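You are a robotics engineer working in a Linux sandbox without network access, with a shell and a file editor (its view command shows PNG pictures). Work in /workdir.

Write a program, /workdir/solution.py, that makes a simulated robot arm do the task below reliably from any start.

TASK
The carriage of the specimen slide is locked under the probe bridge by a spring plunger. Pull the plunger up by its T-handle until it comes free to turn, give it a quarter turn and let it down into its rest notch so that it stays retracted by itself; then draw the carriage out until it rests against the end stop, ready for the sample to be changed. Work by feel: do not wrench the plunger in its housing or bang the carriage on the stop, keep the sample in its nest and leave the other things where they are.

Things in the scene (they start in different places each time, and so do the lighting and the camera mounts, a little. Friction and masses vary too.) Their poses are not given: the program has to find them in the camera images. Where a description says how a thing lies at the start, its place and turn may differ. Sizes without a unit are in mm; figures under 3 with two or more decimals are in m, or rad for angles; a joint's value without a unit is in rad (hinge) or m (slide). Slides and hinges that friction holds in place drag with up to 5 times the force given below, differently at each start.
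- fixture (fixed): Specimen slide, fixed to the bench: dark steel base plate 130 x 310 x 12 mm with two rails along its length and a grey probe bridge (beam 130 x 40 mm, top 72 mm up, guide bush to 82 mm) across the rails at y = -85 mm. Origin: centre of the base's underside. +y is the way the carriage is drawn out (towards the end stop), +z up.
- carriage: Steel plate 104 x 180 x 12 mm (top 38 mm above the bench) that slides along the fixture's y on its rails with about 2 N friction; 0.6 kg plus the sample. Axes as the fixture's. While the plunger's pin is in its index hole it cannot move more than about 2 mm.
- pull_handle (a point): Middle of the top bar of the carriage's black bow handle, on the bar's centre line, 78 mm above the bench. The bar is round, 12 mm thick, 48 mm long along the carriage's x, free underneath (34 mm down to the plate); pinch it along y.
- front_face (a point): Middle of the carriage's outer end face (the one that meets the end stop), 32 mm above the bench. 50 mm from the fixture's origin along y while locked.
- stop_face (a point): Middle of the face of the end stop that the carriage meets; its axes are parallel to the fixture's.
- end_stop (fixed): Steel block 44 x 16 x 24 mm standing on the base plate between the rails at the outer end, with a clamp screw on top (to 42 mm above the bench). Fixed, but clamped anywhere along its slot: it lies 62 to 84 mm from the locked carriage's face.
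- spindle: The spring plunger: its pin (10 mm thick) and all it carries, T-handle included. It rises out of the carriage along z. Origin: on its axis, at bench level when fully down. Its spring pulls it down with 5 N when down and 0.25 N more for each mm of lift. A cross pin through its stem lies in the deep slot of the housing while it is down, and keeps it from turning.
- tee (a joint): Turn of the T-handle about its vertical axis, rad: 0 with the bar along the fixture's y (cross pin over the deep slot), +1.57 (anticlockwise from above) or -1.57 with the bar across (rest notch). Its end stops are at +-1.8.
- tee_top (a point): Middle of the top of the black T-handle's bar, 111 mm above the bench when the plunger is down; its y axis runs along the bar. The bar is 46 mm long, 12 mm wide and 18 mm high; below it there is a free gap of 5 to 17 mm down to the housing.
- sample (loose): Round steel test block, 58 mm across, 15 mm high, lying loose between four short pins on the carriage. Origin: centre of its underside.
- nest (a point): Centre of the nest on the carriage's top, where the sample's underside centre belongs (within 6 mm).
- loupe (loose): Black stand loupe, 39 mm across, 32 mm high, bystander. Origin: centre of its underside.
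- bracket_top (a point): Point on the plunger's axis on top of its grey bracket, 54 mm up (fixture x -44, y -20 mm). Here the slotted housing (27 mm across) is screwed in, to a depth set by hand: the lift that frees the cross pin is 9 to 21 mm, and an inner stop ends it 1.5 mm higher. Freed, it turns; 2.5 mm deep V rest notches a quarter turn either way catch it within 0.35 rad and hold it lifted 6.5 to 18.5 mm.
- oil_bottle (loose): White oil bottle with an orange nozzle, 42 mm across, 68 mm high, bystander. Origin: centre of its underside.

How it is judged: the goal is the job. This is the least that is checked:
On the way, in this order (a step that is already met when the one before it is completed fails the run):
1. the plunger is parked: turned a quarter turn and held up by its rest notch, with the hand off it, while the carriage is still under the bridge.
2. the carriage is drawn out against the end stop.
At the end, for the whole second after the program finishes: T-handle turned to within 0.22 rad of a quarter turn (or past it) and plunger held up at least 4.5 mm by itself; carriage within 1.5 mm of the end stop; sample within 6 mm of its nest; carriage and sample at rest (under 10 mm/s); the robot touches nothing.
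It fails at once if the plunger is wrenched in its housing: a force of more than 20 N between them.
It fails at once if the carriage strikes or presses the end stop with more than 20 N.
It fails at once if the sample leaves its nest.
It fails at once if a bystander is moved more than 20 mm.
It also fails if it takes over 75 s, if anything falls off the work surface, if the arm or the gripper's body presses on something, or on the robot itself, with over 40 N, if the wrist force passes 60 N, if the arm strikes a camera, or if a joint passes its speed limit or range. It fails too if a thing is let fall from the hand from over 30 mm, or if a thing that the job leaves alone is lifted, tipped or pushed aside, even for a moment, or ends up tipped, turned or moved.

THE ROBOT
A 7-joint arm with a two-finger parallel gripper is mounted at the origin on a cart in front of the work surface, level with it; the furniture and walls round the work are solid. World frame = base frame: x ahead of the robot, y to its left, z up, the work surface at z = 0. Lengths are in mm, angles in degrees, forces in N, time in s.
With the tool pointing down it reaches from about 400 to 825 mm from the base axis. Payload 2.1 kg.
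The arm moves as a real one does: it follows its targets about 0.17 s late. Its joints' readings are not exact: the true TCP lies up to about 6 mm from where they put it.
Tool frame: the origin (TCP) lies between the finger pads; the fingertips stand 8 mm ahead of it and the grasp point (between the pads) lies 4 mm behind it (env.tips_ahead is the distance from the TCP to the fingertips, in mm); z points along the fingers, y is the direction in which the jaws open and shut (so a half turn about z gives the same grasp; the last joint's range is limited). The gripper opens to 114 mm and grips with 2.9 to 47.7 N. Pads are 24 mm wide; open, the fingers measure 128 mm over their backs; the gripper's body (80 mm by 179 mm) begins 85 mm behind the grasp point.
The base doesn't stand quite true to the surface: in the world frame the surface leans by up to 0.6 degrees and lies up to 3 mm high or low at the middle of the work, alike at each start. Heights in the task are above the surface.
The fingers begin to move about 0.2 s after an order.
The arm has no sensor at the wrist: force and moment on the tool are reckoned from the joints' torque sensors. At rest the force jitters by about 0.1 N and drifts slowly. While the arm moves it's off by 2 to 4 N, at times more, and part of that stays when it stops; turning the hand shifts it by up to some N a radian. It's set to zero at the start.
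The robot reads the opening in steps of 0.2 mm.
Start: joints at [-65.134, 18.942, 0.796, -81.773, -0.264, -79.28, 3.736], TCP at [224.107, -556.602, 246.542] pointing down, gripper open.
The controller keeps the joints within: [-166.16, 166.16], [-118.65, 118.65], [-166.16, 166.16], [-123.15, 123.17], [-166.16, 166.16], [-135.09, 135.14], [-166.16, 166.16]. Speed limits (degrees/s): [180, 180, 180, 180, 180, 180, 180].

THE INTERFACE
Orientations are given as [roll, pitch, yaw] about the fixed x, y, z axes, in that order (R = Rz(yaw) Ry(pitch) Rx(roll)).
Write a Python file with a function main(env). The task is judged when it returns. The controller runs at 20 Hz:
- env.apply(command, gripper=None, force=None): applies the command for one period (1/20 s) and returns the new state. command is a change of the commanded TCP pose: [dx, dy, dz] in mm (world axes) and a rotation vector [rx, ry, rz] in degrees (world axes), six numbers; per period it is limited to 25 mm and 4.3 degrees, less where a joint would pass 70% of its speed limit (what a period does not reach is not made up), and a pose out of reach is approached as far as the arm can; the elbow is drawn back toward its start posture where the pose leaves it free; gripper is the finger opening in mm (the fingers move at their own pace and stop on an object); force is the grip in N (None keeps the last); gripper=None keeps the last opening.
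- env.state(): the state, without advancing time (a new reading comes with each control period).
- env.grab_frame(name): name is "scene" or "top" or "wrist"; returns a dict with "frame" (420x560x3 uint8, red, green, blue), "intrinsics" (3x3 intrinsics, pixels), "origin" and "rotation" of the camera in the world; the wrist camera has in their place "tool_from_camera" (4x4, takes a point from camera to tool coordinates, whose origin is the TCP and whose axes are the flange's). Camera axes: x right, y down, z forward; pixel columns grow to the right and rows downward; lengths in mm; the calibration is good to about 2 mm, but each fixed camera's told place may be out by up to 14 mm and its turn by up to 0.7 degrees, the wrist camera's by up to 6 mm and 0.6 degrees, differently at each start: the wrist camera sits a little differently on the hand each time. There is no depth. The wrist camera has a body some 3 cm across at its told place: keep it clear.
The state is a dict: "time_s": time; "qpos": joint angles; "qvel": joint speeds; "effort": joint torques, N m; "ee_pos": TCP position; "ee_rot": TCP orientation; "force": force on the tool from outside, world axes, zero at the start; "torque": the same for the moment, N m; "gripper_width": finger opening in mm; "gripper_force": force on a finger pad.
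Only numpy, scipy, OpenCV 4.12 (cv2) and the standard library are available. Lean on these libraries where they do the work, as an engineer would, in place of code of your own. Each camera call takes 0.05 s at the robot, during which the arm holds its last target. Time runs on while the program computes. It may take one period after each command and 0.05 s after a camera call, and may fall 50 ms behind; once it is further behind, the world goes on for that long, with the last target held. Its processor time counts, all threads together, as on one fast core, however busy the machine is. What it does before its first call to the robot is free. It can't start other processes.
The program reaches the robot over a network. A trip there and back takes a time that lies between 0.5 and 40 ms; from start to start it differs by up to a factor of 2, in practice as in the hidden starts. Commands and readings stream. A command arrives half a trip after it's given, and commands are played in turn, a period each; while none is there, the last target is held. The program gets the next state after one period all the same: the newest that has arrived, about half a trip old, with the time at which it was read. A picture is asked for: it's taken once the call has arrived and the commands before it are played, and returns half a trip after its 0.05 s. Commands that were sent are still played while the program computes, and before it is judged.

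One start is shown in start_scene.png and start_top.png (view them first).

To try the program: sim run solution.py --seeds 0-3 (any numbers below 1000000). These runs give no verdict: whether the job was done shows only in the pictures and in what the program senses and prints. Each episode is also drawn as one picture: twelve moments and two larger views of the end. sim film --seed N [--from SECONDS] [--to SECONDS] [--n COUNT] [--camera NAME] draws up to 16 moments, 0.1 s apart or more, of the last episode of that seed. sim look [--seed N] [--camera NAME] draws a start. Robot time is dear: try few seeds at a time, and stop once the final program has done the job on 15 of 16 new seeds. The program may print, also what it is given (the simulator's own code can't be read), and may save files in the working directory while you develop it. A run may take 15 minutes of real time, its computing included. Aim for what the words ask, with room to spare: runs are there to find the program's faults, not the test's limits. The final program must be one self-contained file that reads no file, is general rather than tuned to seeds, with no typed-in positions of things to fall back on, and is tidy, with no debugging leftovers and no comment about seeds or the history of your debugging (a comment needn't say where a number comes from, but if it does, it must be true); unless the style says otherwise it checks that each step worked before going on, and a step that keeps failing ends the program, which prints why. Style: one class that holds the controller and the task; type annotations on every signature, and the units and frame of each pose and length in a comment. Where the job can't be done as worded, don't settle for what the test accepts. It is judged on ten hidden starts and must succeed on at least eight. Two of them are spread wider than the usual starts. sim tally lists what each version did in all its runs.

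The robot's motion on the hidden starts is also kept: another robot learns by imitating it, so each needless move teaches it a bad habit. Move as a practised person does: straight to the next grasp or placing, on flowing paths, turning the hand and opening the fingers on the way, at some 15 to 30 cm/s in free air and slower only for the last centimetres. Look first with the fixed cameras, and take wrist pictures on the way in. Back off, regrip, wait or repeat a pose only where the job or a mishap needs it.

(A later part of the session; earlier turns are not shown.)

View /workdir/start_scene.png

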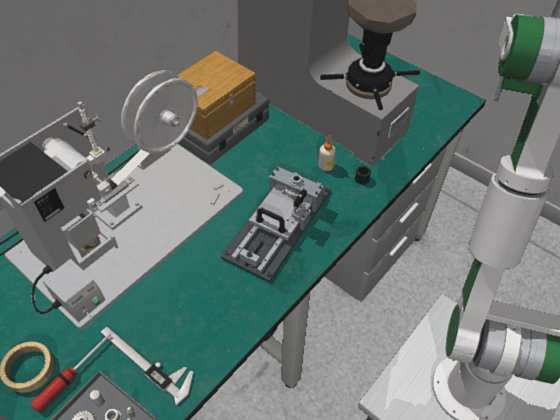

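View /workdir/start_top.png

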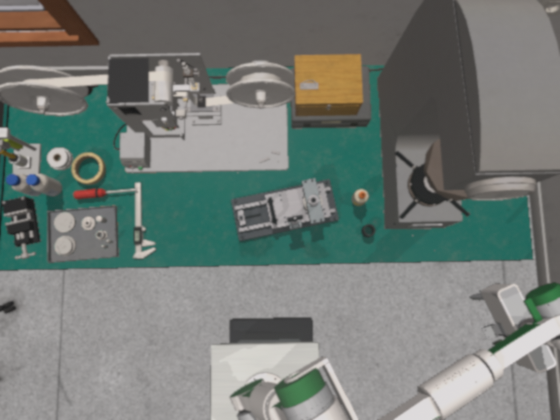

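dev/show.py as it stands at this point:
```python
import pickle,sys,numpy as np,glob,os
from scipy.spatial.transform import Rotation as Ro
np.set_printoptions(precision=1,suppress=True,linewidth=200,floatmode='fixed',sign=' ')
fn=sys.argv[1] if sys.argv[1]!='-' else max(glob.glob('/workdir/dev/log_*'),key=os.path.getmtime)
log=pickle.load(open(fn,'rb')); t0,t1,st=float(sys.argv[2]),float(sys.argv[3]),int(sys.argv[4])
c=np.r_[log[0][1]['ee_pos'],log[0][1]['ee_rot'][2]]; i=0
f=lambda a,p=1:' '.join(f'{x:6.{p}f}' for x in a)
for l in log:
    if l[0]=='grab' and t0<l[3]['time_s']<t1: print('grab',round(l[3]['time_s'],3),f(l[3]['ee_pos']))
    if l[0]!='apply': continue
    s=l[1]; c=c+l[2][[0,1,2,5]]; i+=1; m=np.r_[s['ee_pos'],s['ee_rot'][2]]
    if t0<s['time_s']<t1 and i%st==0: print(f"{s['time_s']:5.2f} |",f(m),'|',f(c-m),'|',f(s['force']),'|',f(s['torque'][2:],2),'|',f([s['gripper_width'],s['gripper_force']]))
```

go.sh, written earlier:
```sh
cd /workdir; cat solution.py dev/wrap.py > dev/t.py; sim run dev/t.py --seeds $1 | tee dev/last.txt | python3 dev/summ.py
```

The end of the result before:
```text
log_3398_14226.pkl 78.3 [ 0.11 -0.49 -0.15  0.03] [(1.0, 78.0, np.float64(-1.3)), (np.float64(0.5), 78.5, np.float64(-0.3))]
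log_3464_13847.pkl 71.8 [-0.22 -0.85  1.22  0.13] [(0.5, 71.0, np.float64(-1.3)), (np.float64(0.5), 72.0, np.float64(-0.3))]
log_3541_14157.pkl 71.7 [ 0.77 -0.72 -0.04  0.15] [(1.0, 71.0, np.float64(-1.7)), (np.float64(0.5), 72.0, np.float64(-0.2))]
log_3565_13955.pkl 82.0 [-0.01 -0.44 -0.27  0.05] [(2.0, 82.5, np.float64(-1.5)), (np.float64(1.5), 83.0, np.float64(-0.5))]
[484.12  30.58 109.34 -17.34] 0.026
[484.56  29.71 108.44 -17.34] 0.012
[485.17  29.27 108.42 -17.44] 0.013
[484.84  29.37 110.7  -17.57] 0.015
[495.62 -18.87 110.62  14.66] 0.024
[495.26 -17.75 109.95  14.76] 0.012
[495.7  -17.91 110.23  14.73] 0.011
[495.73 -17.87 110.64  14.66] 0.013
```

```bash
cd /workdir; bash dev/go.sh 4-9
```

```text
seed 4: ran (16.72 s)
  peaks : {'wrist_N': 15.89, 'joint_speed': 0.41}
    plunger parked: lifted 16.5 mm, turned 90 degrees, rests 12.3 mm up
    carriage at the stop: drawn 70.7 mm; gap seen before 69.0 mm, after -0.17719006418353445 mm
    log_3502_13778.pkl
  T: t=5.1-10.2 w=11.8 slide=11.5 peak=17.0 turnpull=10.6..12.9 sag=0.09 latlift=3.6 latlow=2.2 push=3.5 jump=4.9 tw=0.09
  C: t=12.3-14.6 w=11.4 v_hit=16 slide=2.0 max=5.4 press=7.5 atrel=5.2 back=0.02 side=3.5 fz=7.3 after=0.3..10.8 grasps=2 q4=-110 q7=124 maxcpu=0.046
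seed 5: ran (15.62 s)
  peaks : {'wrist_N': 15.86, 'joint_speed': 0.42}
    plunger parked: lifted 13.6 mm, turned 90 degrees, rests 9.4 mm up
    carriage at the stop: drawn 70.9 mm; gap seen before 69.5 mm, after -0.4134273233940746 mm
    log_3272_14103.pkl
  T: t=4.4-9.0 w=11.8 slide=11.2 peak=17.7 turnpull=10.4..13.4 sag=0.07 latlift=3.6 latlow=4.8 push=6.3 jump=5.6 tw=0.27
  C: t=11.1-13.5 w=11.4 v_hit=11 slide=2.7 max=3.8 press=7.5 atrel=4.6 back=0.04 side=3.0 fz=4.2 after=0.1..9.3 grasps=2 q4=-117 q7=103 maxcpu=0.038
seed 6: ran (16.84 s)
  peaks : {'wrist_N': 17.18, 'joint_speed': 0.41}
    plunger parked: lifted 21.0 mm, turned 90 degrees, rests 16.8 mm up
    carriage at the stop: drawn 76.8 mm; gap seen before 77.5 mm, after 0.23617537277974066 mm
    log_3315_14169.pkl
  T: t=4.3-10.3 w=11.8 slide=12.5 peak=17.6 turnpull=14.8..17.0 sag=0.03 latlift=2.1 latlow=3.9 push=1.1 jump=4.5 tw=0.23
  C: t=12.4-14.7 w=11.4 v_hit=12 slide=2.1 max=4.6 press=6.0 atrel=3.8 back=0.02 side=1.4 fz=6.7 after=0.1..10.0 grasps=2 q4=-107 q7=90 maxcpu=0.055
seed 7: ran (16.48 s)
  peaks : {'wrist_N': 14.85, 'joint_speed': 0.41}
    plunger parked: lifted 14.1 mm, turned 90 degrees, rests 10.0 mm up
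    carriage at the stop: drawn 81.9 mm; gap seen before 80.5 mm, after -0.44093661522175864 mm
    log_3457_13835.pkl
  T: t=4.9-9.6 w=11.8 slide=10.9 peak=15.6 turnpull=9.5..12.2 sag=0.24 latlift=4.4 latlow=3.3 push=3.4 jump=5.0 tw=0.10
  C: t=11.7-14.3 w=11.4 v_hit=12 slide=1.5 max=3.7 press=6.1 atrel=5.1 back=0.01 side=4.2 fz=4.4 after=0.3..10.6 grasps=2 q4=-109 q7=114 maxcpu=0.057
seed 8: ran (15.92 s)
  peaks : {'wrist_N': 17.44, 'joint_speed': 0.42}
    plunger parked: lifted 13.9 mm, turned 90 degrees, rests 9.7 mm up
    carriage at the stop: drawn 71.1 mm; gap seen before 73.5 mm, after 0.4353207403606518 mm
    log_3259_14100.pkl
  T: t=5.0-9.6 w=11.8 slide=11.2 peak=19.7 turnpull=11.4..14.1 sag=0.03 latlift=3.0 latlow=4.4 push=3.6 jump=5.6 tw=0.13
  C: t=11.7-13.8 w=11.4 v_hit=21 slide=1.4 max=4.3 press=6.1 atrel=1.5 back=0.00 side=2.4 fz=8.0 after=-0.9..6.6 grasps=2 q4=-114 q7=103 maxcpu=0.032
seed 9: ran (15.55 s)
  peaks : {'wrist_N': 15.98, 'joint_speed': 0.42}
    plunger parked: lifted 11.6 mm, turned 90 degrees, rests 7.4 mm up
    carriage at the stop: drawn 82.9 mm; gap seen before 82.5 mm, after -0.4353698348812429 mm
    log_3299_14126.pkl
  T: t=4.4-8.7 w=11.8 slide=10.4 peak=17.8 turnpull=11.5..14.1 sag=0.03 latlift=2.9 latlow=5.2 push=5.2 jump=4.1 tw=0.19
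  C: t=10.9-13.4 w=11.4 v_hit=12 slide=2.9 max=4.5 press=9.1 atrel=5.6 back=0.03 side=1.7 fz=5.9 after=0.3..9.6 grasps=2 q4=-112 q7=81 maxcpu=0.031
6 run
```

```bash
cd /workdir/dev; python3 show.py log_3272_14103.pkl 7.6 9.2 1; echo; python3 show.py log_3299_14126.pkl 7.6 8.9 1; echo; python3 show.py log_3259_14100.pkl 6.2 7.3 1; echo;  python3 show.py log_3259_14100.pkl 12.7 14.3 1; echo; python3 show.py log_3315_14169.pkl 7.0 10.5 2
```

```text
 7.62 |  436.8  -15.9  117.8  -22.6 |    1.4    0.6   -3.2   10.8 |   -3.9   -2.6  -11.4 |   0.35 |   11.8   25.0
 7.67 |  436.7  -16.1  117.8  -19.5 |    1.3    0.6   -3.2    9.2 |   -4.0   -2.1  -11.1 |   0.40 |   11.8   25.0
 7.72 |  436.7  -16.2  117.8  -16.7 |    1.3    0.5   -3.2    7.5 |   -4.4   -2.6  -11.1 |   0.56 |   11.8   25.0
 7.77 |  436.6  -16.3  117.8  -14.5 |    1.3    0.5   -3.2    5.8 |   -3.1   -2.1  -10.8 |   0.32 |   11.8   25.0
 7.82 |  436.6  -16.3  117.8  -12.7 |    1.2    0.4   -3.2    4.2 |   -3.9   -2.1  -12.4 |   0.46 |   11.8   25.0
 7.87 |  436.6  -16.4  117.8  -11.3 |    1.2    0.4   -3.2    2.9 |   -3.7   -2.7  -12.1 |   0.53 |   11.8   25.0
 7.92 |  436.5  -16.5  117.8  -10.4 |    1.2    0.3   -3.2    2.0 |   -3.9   -2.5  -11.3 |   0.63 |   11.8   25.0
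 7.97 |  436.5  -16.5  117.8   -9.8 |    1.1    0.2   -3.2    1.3 |   -3.4   -1.6  -10.8 |   0.46 |   11.8   25.0
 8.02 |  436.5  -16.5  117.8   -9.3 |    1.2    0.2   -3.8    0.8 |   -3.5   -2.0  -10.1 |   0.41 |   11.8   25.0
 8.07 |  436.4  -16.5  117.7   -9.0 |    1.2    0.2   -4.3    0.5 |   -3.8   -2.2   -8.9 |   0.44 |   11.8   25.0
 8.12 |  436.4  -16.5  117.5   -8.9 |    1.3    0.2   -4.7    0.4 |   -4.5   -2.0   -8.9 |   0.50 |   11.8   25.0
 8.17 |  436.3  -16.5  117.2   -8.8 |    1.3    0.2   -5.0    0.3 |   -4.7   -1.8   -8.3 |   0.52 |   11.8   25.0
 8.22 |  436.4  -16.5  116.9   -8.7 |    1.2    0.2   -5.3    0.2 |   -4.7   -2.4   -8.6 |   0.54 |   11.8   25.0
 8.27 |  436.3  -16.5  116.6   -8.6 |    1.2    0.2   -5.4    0.2 |   -4.7   -2.1   -8.5 |   0.53 |   11.8   25.0
 8.32 |  436.4  -16.5  116.3   -8.6 |    1.1    0.2   -5.4    0.1 |   -4.4   -2.2   -8.2 |   0.49 |   11.8   25.0
 8.37 |  436.4  -16.6  116.1   -8.6 |    1.1    0.3   -5.4    0.1 |   -4.1   -2.5   -8.2 |   0.47 |   11.8   25.0
 8.42 |  436.4  -16.6  115.8   -8.6 |    1.1    0.2   -5.3    0.1 |   -4.1   -2.3   -7.9 |   0.39 |   11.8   25.0
 8.47 |  436.4  -16.6  115.3   -8.6 |    1.1    0.2   -5.1    0.1 |   -4.1   -2.0   -7.9 |   0.39 |   11.8   25.0
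 8.52 |  436.4  -16.5  114.8   -8.6 |    1.1    0.2   -4.8    0.1 |   -3.9   -2.4   -7.6 |   0.36 |   11.8   25.0
 8.57 |  436.5  -16.5  114.4   -8.6 |    1.1    0.2   -4.6    0.1 |   -3.9   -2.5   -7.6 |   0.35 |   11.8   25.0
 8.62 |  436.5  -16.6  113.9   -8.6 |    1.1    0.3   -4.4    0.1 |   -4.2   -2.4   -7.5 |   0.43 |   11.8   25.0
 8.67 |  436.5  -16.5  113.7   -8.5 |    1.0    0.2   -4.3    0.1 |   -4.2   -2.2   -3.8 |   0.42 |   11.8   25.0
 8.72 |  436.5  -16.5  113.7   -8.5 |    1.0    0.1   -4.5   -0.0 |   -4.6   -2.6   -0.6 |   0.42 |   11.8   25.0
 8.77 |  436.6  -16.4  113.6   -8.4 |    1.0    0.1   -3.9   -0.0 |   -5.3   -2.3    1.7 |   0.50 |   11.8   25.0
 8.82 |  436.5  -16.4  113.6   -8.4 |    1.0    0.1   -3.9   -0.1 |   -5.8   -2.4    4.5 |   0.52 |   11.8   25.0
 8.87 |  436.6  -16.5  113.6   -8.4 |    0.9    0.1   -3.9   -0.1 |   -5.7   -2.5    5.6 |   0.53 |   11.8   25.0
 8.92 |  436.6  -16.4  113.6   -8.4 |    1.0    0.1   -3.9   -0.1 |   -5.7   -2.5    7.4 |   0.53 |   11.8   25.0
 8.97 |  436.6  -16.4  113.6   -8.4 |    1.0    0.1   -3.9   -0.1 |   -5.9   -2.5    7.4 |   0.53 |   11.8   25.0
 9.02 |  440.0  -16.5  113.4   -8.4 |   -2.5    0.2   -3.7   -0.1 |   -3.1   -2.6   -0.4 |   0.80 |   13.5    0.0
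 9.07 |  442.2  -16.6  113.8   -8.4 |   -4.7    0.3   -4.0   -0.1 |   -1.5   -2.6    1.1 |   0.48 |   18.4    0.0
 9.12 |  440.1  -16.7  113.5   -8.4 |   -2.6    0.4   -2.6   -0.0 |   -1.1   -1.4    0.8 |   0.33 |   24.3    0.0
 9.17 |  438.0  -16.7  113.3   -8.5 |   -0.4    0.4    0.2   -0.0 |   -1.9   -2.5    1.6 |   0.38 |   30.8    0.0

 7.64 |  475.2  -56.1  115.5    7.1 |    1.1    0.1   -3.6    1.7 |   -1.7    3.9  -13.4 |  -0.23 |   11.8   25.0
 7.69 |  475.3  -56.2  115.5    7.7 |    1.1    0.1   -3.6    1.0 |   -2.1    4.5  -12.4 |  -0.28 |   11.8   25.0
 7.74 |  475.3  -56.2  115.5    8.2 |    1.1    0.1   -4.1    0.6 |   -2.2    4.5  -10.4 |  -0.29 |   11.8   25.0
 7.79 |  475.3  -56.1  115.5    8.4 |    1.1    0.1   -4.7    0.4 |   -3.2    4.4   -9.6 |  -0.25 |   11.8   25.0
 7.84 |  475.2  -56.1  115.3    8.5 |    1.1    0.1   -5.1    0.2 |   -3.0    4.2   -9.8 |  -0.25 |   11.8   25.0
 7.89 |  475.1  -56.2  115.0    8.6 |    1.2    0.1   -5.4    0.2 |   -3.2    4.6   -9.8 |  -0.26 |   11.8   25.0
 7.94 |  475.1  -56.2  114.7    8.7 |    1.2    0.1   -5.6    0.1 |   -3.1    4.7   -9.6 |  -0.29 |   11.8   25.0
 7.99 |  475.0  -56.2  114.4    8.7 |    1.3    0.1   -5.7    0.1 |   -3.3    4.4   -9.6 |  -0.26 |   11.8   25.0
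 8.04 |  475.0  -56.2  114.2    8.7 |    1.3    0.1   -5.6    0.1 |   -3.5    4.0   -9.8 |  -0.21 |   11.8   25.0
 8.09 |  475.0  -56.2  114.0    8.7 |    1.3    0.1   -5.7    0.1 |   -3.7    3.8   -9.6 |  -0.20 |   11.8   25.0
 8.14 |  474.9  -56.2  113.6    8.7 |    1.3    0.1   -5.4    0.1 |   -4.2    4.1   -9.1 |  -0.20 |   11.8   25.0
 8.19 |  474.9  -56.2  113.1    8.7 |    1.2    0.1   -5.2    0.1 |   -4.8    4.4   -8.5 |  -0.20 |   11.8   25.0
 8.24 |  475.0  -56.2  112.5    8.7 |    1.0    0.1   -4.9    0.1 |   -4.4    4.7   -8.6 |  -0.21 |   11.8   25.0
 8.29 |  474.9  -56.2  112.1    8.7 |    0.9    0.1   -4.6    0.1 |   -4.3    4.1   -8.6 |  -0.20 |   11.8   25.0
 8.34 |  474.9  -56.2  111.6    8.7 |    0.8    0.1   -4.4    0.1 |   -4.8    4.0   -8.2 |  -0.16 |   11.8   25.0
 8.39 |  475.0  -56.1  111.5    8.7 |    0.6    0.0   -4.5    0.1 |   -5.2    4.5   -5.4 |  -0.18 |   11.8   25.0
 8.44 |  475.0  -56.0  111.4    8.8 |    0.4   -0.0   -4.6   -0.0 |   -5.4    4.0   -3.4 |  -0.17 |   11.8   25.0
 8.49 |  475.0  -56.0  111.4    8.8 |    0.4   -0.0   -4.0   -0.0 |   -5.7    3.9   -1.3 |  -0.16 |   11.8   25.0
 8.54 |  475.0  -56.0  111.4    8.8 |    0.4   -0.0   -4.0   -0.0 |   -6.0    4.1    0.1 |  -0.16 |   11.8   25.0
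 8.59 |  475.0  -56.0  111.4    8.8 |    0.4   -0.0   -4.0   -0.0 |   -6.1    4.5    1.2 |  -0.19 |   11.8   25.0
 8.64 |  474.9  -56.0  111.3    8.8 |    0.4   -0.0   -4.0   -0.0 |   -5.6    4.5    2.5 |  -0.18 |   11.8   25.0
 8.69 |  475.0  -56.0  111.3    8.8 |    0.4   -0.0   -3.9   -0.0 |   -5.5    4.5    4.0 |  -0.19 |   11.8   25.0
 8.74 |  476.6  -56.0  111.0    8.8 |   -1.3   -0.1   -3.7   -0.0 |   -3.0    4.2   -1.4 |  -0.16 |   12.9    0.0
 8.79 |  479.0  -56.1  110.8    8.8 |   -3.7    0.0   -3.4   -0.1 |   -1.2    3.7   -0.3 |  -0.21 |   17.3    0.0
 8.84 |  476.6  -55.9  110.4    8.8 |   -1.3   -0.1   -2.9   -0.0 |   -0.9    4.6   -0.8 |  -0.33 |   23.3    0.0
 8.89 |  474.7  -56.0  110.1    8.8 |    0.6   -0.1   -1.5   -0.0 |   -1.2    4.2   -1.2 |  -0.32 |   29.8    0.0

 6.21 |  455.6  115.9  111.1  -81.0 |    1.7   -0.8   -1.2   -0.0 |    0.0   -0.3  -10.1 |   0.08 |   11.8   25.0
 6.26 |  455.6  115.9  111.4  -81.0 |    1.7   -1.0   -1.3   -0.0 |    0.1    0.0  -10.1 |   0.07 |   11.8   25.0
 6.31 |  455.6  115.9  111.7  -81.0 |    1.7   -1.1   -1.3   -0.0 |    0.0    0.6  -10.2 |   0.10 |   11.8   25.0
 6.36 |  455.6  115.8  112.0  -81.0 |    1.7   -1.2   -1.4   -0.0 |    0.0    0.8  -10.4 |   0.10 |   11.8   25.0
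 6.41 |  455.6  115.8  112.3  -81.0 |    1.7   -1.2   -1.4   -0.0 |   -0.1    0.6  -10.2 |   0.08 |   11.8   25.0
 6.46 |  455.6  115.8  112.6  -81.0 |    1.7   -1.3   -1.4   -0.0 |    0.4    0.7  -10.8 |   0.06 |   11.8   25.0
 6.51 |  455.6  115.8  113.0  -81.0 |    1.7   -1.4   -1.5   -0.0 |    0.5    0.2  -10.6 |   0.04 |   11.8   25.0
 6.56 |  455.6  115.8  113.3  -81.0 |    1.7   -1.5   -1.5   -0.0 |    0.1    0.5  -10.8 |   0.06 |   11.8   25.0
 6.61 |  455.6  115.8  113.5  -81.0 |    1.7   -1.6   -1.4   -0.0 |   -0.2    0.4  -11.5 |   0.07 |   11.8   25.0
 6.66 |  455.6  115.7  113.5  -81.0 |    1.8   -1.6   -1.2   -0.0 |   -0.1    0.9  -14.2 |   0.09 |   11.8   25.0
 6.71 |  455.5  115.6  113.5  -81.0 |    1.8   -1.5   -3.3   -0.0 |    0.6    1.4  -16.3 |   0.08 |   11.8   25.0
 6.76 |  455.4  115.6  113.6  -81.0 |    1.9   -1.5   -3.3   -0.0 |    1.3    1.6  -17.9 |   0.06 |   11.8   25.0
 6.81 |  455.4  115.6  113.6  -81.0 |    2.0   -1.5   -3.3   -0.0 |    1.6    1.3  -19.0 |   0.06 |   11.8   25.0
 6.86 |  455.3  115.7  113.6  -81.0 |    1.9   -1.3   -3.4   -0.0 |    1.8    1.2  -18.6 |   0.04 |   11.8   25.0
 6.91 |  455.4  115.7  113.5  -81.0 |    1.7   -1.1   -3.6    0.2 |    1.9    1.3  -18.0 |   0.03 |   11.8   25.0
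 6.96 |  455.4  115.7  113.5  -81.0 |    1.5   -0.9   -3.6    0.7 |    1.5    1.6  -17.0 |   0.03 |   11.8   25.0
 7.01 |  455.4  115.7  113.5  -81.0 |    1.4   -0.7   -3.6    1.7 |    1.1    1.7  -16.0 |   0.05 |   11.8   25.0
 7.06 |  455.5  115.7  113.5  -81.0 |    1.2   -0.4   -3.6    3.2 |    0.6    1.7  -15.4 |   0.03 |   11.8   25.0
 7.11 |  455.5  115.7  113.5  -80.4 |    1.1   -0.2   -3.6    4.8 |    0.5    2.1  -14.0 |   0.04 |   11.8   25.0
 7.16 |  455.5  115.7  113.5  -79.5 |    1.1   -0.1   -3.6    6.5 |   -0.1    1.5  -13.6 |   0.03 |   11.8   25.0
 7.21 |  455.5  115.7  113.5  -78.1 |    1.0    0.0   -3.6    8.4 |   -0.1    1.4  -13.6 |   0.01 |   11.8   25.0
 7.26 |  455.4  115.7  113.5  -76.3 |    1.0    0.2   -3.6   10.1 |    0.1    1.6  -14.5 |  -0.01 |   11.8   25.0

12.73 |  480.6  237.9   69.1    8.9 |   -0.0   11.1   -2.9    0.1 |    8.8   -1.2    6.6 |  -0.39 |   11.4   25.0
12.78 |  480.2  240.3   69.1    8.9 |    0.2    9.6   -2.8    0.0 |    8.3   -0.5    6.0 |  -0.44 |   11.4   25.0
12.83 |  479.9  242.3   69.1    8.9 |    0.5    8.2   -2.7    0.0 |    7.7   -0.9    6.3 |  -0.37 |   11.4   25.0
12.88 |  479.6  244.0   69.1    9.0 |    0.7    7.2   -2.6   -0.0 |    7.4   -0.6    5.7 |  -0.40 |   11.4   25.0
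12.93 |  479.4  245.4   69.1    9.0 |    0.8    6.4   -2.6   -0.0 |    7.9    0.1    5.3 |  -0.46 |   11.4   25.0
12.98 |  479.2  246.5   69.1    9.0 |    0.9    5.8   -2.5   -0.0 |    8.1   -0.4    4.8 |  -0.45 |   11.4   25.0
13.03 |  479.0  247.5   69.1    9.0 |    1.0    5.4   -2.5   -0.1 |    8.9   -0.2    4.0 |  -0.46 |   11.4   25.0
13.08 |  478.9  248.1   69.1    9.0 |    1.0    5.3   -2.4   -0.1 |    7.9   -0.8    3.9 |  -0.41 |   11.4   25.0
13.13 |  478.9  248.3   69.1    9.0 |    0.9    5.8   -2.4   -0.0 |    8.0   -0.8    3.6 |  -0.42 |   11.4   25.0
13.18 |  478.9  248.3   69.1    9.0 |    0.8    6.4   -2.4   -0.0 |    8.5   -1.7    3.6 |  -0.42 |   11.6   25.0
13.23 |  478.9  248.3   69.1    8.9 |    0.7    7.0   -2.3    0.0 |    8.4   -2.7    3.7 |  -0.41 |   11.6   25.0
13.28 |  478.9  248.3   69.1    8.9 |    0.6    7.6   -2.3    0.0 |    8.4   -3.1    3.9 |  -0.40 |   11.6   25.0
13.33 |  478.9  248.3   69.1    8.9 |    0.6    8.2   -2.2    0.1 |    8.6   -3.7    3.8 |  -0.38 |   11.6   25.0
13.38 |  478.9  248.3   69.1    8.9 |    0.5    8.8   -2.2    0.1 |    8.6   -4.5    4.0 |  -0.36 |   11.6   25.0
13.43 |  478.9  248.3   69.1    8.9 |    0.6    7.3   -2.3    0.1 |    8.7   -4.7    4.1 |  -0.36 |   11.6   25.0
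13.48 |  478.9  248.3   69.1    8.9 |    1.0    1.5   -2.6    0.0 |    8.5   -5.2    4.2 |  -0.35 |   11.6   25.0
13.53 |  478.9  248.3   69.1    8.8 |    1.1    0.0   -2.7    0.1 |    8.7   -4.5    4.0 |  -0.32 |   11.6   25.0
13.58 |  478.9  248.3   69.1    8.8 |    1.1    0.0   -2.7    0.1 |    8.5   -2.8    4.3 |  -0.36 |   11.6   25.0
13.63 |  478.9  248.3   69.1    8.9 |    1.1    0.1   -2.6    0.0 |    7.6   -2.0    5.2 |  -0.37 |   11.6   25.0
13.68 |  478.9  248.3   69.1    8.9 |    1.1    0.0   -2.6   -0.0 |    7.0   -1.1    5.5 |  -0.41 |   11.6   25.0
13.73 |  478.9  248.3   69.1    8.9 |    1.1    0.0   -2.6   -0.0 |    6.6   -0.8    5.7 |  -0.40 |   11.4   25.0
13.78 |  479.2  248.6   68.9    8.8 |    0.7   -0.3   -2.4    0.1 |    9.0    0.1    0.5 |  -0.50 |   12.4    0.3
13.83 |  479.1  250.5   68.3    8.6 |    0.9   -2.1   -1.9    0.3 |    9.5    1.7   -1.4 |  -0.50 |   16.9    0.0
13.88 |  477.8  252.5   68.0    8.8 |    2.2   -4.1   -1.4    0.1 |    9.7   -0.0   -0.9 |  -0.40 |   23.1    0.0
13.93 |  476.6  254.7   67.9    9.1 |    3.3   -6.3   -0.4   -0.2 |    9.3    2.1    0.6 |  -0.49 |   29.4    0.0
13.98 |  477.0  254.5   67.7    9.2 |    3.0   -6.2    2.2   -0.3 |    9.1    1.9   -1.0 |  -0.48 |   35.7    0.0
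14.03 |  477.9  252.9   68.0    9.1 |    2.0   -4.6    6.2   -0.2 |    9.3    2.4   -0.2 |  -0.56 |   38.6    0.0
14.08 |  478.6  251.6   68.6    9.0 |    1.4   -3.2   11.8   -0.1 |    8.2    2.7   -1.2 |  -0.51 |   39.4    0.0
14.13 |  477.8  249.4   70.2    8.9 |    2.2   -1.1   17.8    0.0 |    8.4    2.2   -1.2 |  -0.51 |   39.8    0.0
14.18 |  476.2  246.9   73.4    8.8 |    3.7    1.4   23.0    0.1 |    9.9    0.9   -1.7 |  -0.47 |   40.0    0.0
14.23 |  475.4  246.1   78.7    8.8 |    4.5    2.2   26.2    0.1 |    7.9    2.0   -2.5 |  -0.49 |   40.0    0.0
14.28 |  476.6  246.7   85.7    8.8 |    3.4    1.6   26.9    0.1 |    9.1    0.7   -0.2 |  -0.38 |   40.0    0.0

 7.02 |  505.9  -99.8  123.2  -95.1 |    1.4   -0.3   -1.4    0.0 |    1.5    0.3  -12.1 |  -0.05 |   11.8   25.0
 7.12 |  505.9  -99.8  123.8  -95.1 |    1.4   -0.3   -1.4    0.0 |    1.3    0.4  -12.4 |   0.03 |   11.8   25.0
 7.22 |  505.9  -99.8  124.3  -95.1 |    1.4   -0.2   -1.4    0.0 |    1.3   -0.3  -13.5 |   0.09 |   11.8   25.0
 7.32 |  505.8  -99.8  124.3  -95.1 |    1.4   -0.2   -0.9    0.0 |    1.3    0.1  -14.2 |   0.03 |   11.8   25.0
 7.42 |  505.8  -99.8  124.4  -95.1 |    1.5   -0.2   -3.3    0.0 |    2.4   -0.3  -16.8 |   0.04 |   11.8   25.0
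 7.52 |  505.7  -99.8  124.4  -95.1 |    1.4   -0.2   -3.4    0.1 |    2.7   -0.5  -17.2 |   0.05 |   11.8   25.0
 7.62 |  505.8  -99.8  124.4  -95.1 |    1.3   -0.1   -3.5    0.8 |    2.1   -0.5  -17.2 |   0.04 |   11.8   25.0
 7.72 |  505.8  -99.8  124.4  -94.8 |    1.2   -0.0   -3.7    3.0 |    2.1    0.1  -16.9 |  -0.06 |   11.8   25.0
 7.82 |  505.8  -99.8  124.4  -93.5 |    1.1    0.0   -3.6    6.5 |    2.2    0.3  -17.5 |  -0.10 |   11.8   25.0
 7.92 |  505.7  -99.8  124.4  -90.5 |    1.1    0.1   -3.6   10.3 |    1.2   -0.1  -16.6 |   0.03 |   11.8   25.0
 8.02 |  505.8  -99.8  124.3  -85.6 |    1.0    0.1   -3.6   12.9 |    1.5    0.0  -14.8 |   0.02 |   11.8   25.0
 8.12 |  505.7  -99.8  124.4  -79.2 |    1.0    0.1   -3.6   14.0 |   -0.1   -0.1  -17.1 |   0.15 |   11.8   25.0
 8.22 |  505.7  -99.9  124.3  -72.1 |    1.1    0.1   -3.6   14.5 |   -0.5    0.6  -15.9 |   0.05 |   11.8   25.0
 8.32 |  505.5 -100.0  124.3  -64.7 |    1.2    0.2   -3.6   14.6 |   -1.3    2.1  -16.2 |  -0.18 |   11.8   25.0
 8.42 |  505.4 -100.0  124.3  -57.2 |    1.3    0.2   -3.6   14.7 |   -1.9    2.5  -15.6 |  -0.26 |   11.8   25.0
 8.52 |  505.3 -100.1  124.3  -49.7 |    1.3    0.2   -3.6   14.7 |   -2.8    2.0  -14.7 |  -0.19 |   11.8   25.0
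 8.62 |  505.1 -100.3  124.3  -42.1 |    1.3    0.3   -3.6   14.7 |   -3.3    2.5  -15.1 |  -0.37 |   11.8   25.0
 8.72 |  505.0 -100.4  124.3  -34.6 |    1.3    0.3   -3.6   14.7 |   -3.7    1.6  -15.0 |  -0.29 |   11.8   25.0
 8.82 |  504.9 -100.6  124.3  -27.0 |    1.3    0.3   -3.6   13.8 |   -5.2    1.7  -14.9 |  -0.50 |   11.8   25.0
 8.92 |  504.8 -100.7  124.3  -19.8 |    1.2    0.3   -3.6   11.5 |   -5.4    1.2  -16.1 |  -0.54 |   11.8   25.0
 9.02 |  504.8 -100.9  124.3  -13.7 |    1.2    0.3   -3.6    7.9 |   -4.6    1.5  -15.7 |  -0.59 |   11.8   25.0
 9.12 |  504.7 -101.0  124.3   -9.4 |    1.1    0.2   -3.6    4.3 |   -5.1    0.7  -16.9 |  -0.58 |   11.8   25.0
 9.22 |  504.7 -101.0  124.3   -6.9 |    1.1    0.2   -3.6    1.8 |   -5.9   -0.8  -17.0 |  -0.57 |   11.8   25.0
 9.32 |  504.7 -101.1  124.3   -5.7 |    1.0    0.2   -4.2    0.7 |   -6.4   -0.7  -14.2 |  -0.50 |   11.8   25.0
 9.42 |  504.7 -101.1  124.3   -5.3 |    1.1    0.2   -5.3    0.3 |   -6.5   -0.9  -12.2 |  -0.40 |   11.8   25.0
 9.52 |  504.6 -101.2  123.9   -5.2 |    1.2    0.2   -6.0    0.1 |   -7.1   -0.9  -11.1 |  -0.42 |   11.8   25.0
 9.62 |  504.6 -101.2  123.4   -5.2 |    1.1    0.2   -6.1    0.1 |   -6.7   -0.3  -10.5 |  -0.44 |   11.8   25.0
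 9.72 |  504.6 -101.2  123.0   -5.1 |    1.1    0.2   -6.1    0.1 |   -7.0   -0.1  -10.7 |  -0.47 |   11.8   25.0
 9.82 |  504.6 -101.2  122.0   -5.1 |    1.0    0.2   -5.6    0.1 |   -7.7    0.3  -10.3 |  -0.57 |   11.8   25.0
 9.92 |  504.7 -101.2  120.9   -5.1 |    0.9    0.4   -4.9    0.1 |   -8.1    0.8  -10.1 |  -0.71 |   11.8   25.0
10.02 |  504.7 -101.0  120.3   -5.1 |    0.6    0.5   -4.7    0.1 |   -7.8    1.9   -5.8 |  -0.79 |   11.8   25.0
10.12 |  504.8 -100.9  120.2   -5.1 |    0.5    0.3   -4.0    0.0 |   -8.7    2.3   -1.7 |  -0.87 |   11.8   25.0
10.22 |  504.8 -100.8  120.1   -5.1 |    0.5    0.3   -3.9    0.0 |   -8.0    2.1    0.6 |  -0.82 |   11.8   25.0
10.32 |  505.4 -100.9  120.0   -5.0 |   -0.1    0.4   -3.9   -0.0 |   -8.2    1.7    0.5 |  -0.82 |   12.4    0.3
10.42 |  508.5 -103.3  120.3   -5.2 |   -3.2    2.7   -4.0    0.1 |   -7.5   -1.0    0.7 |  -0.89 |   22.2    0.0
```

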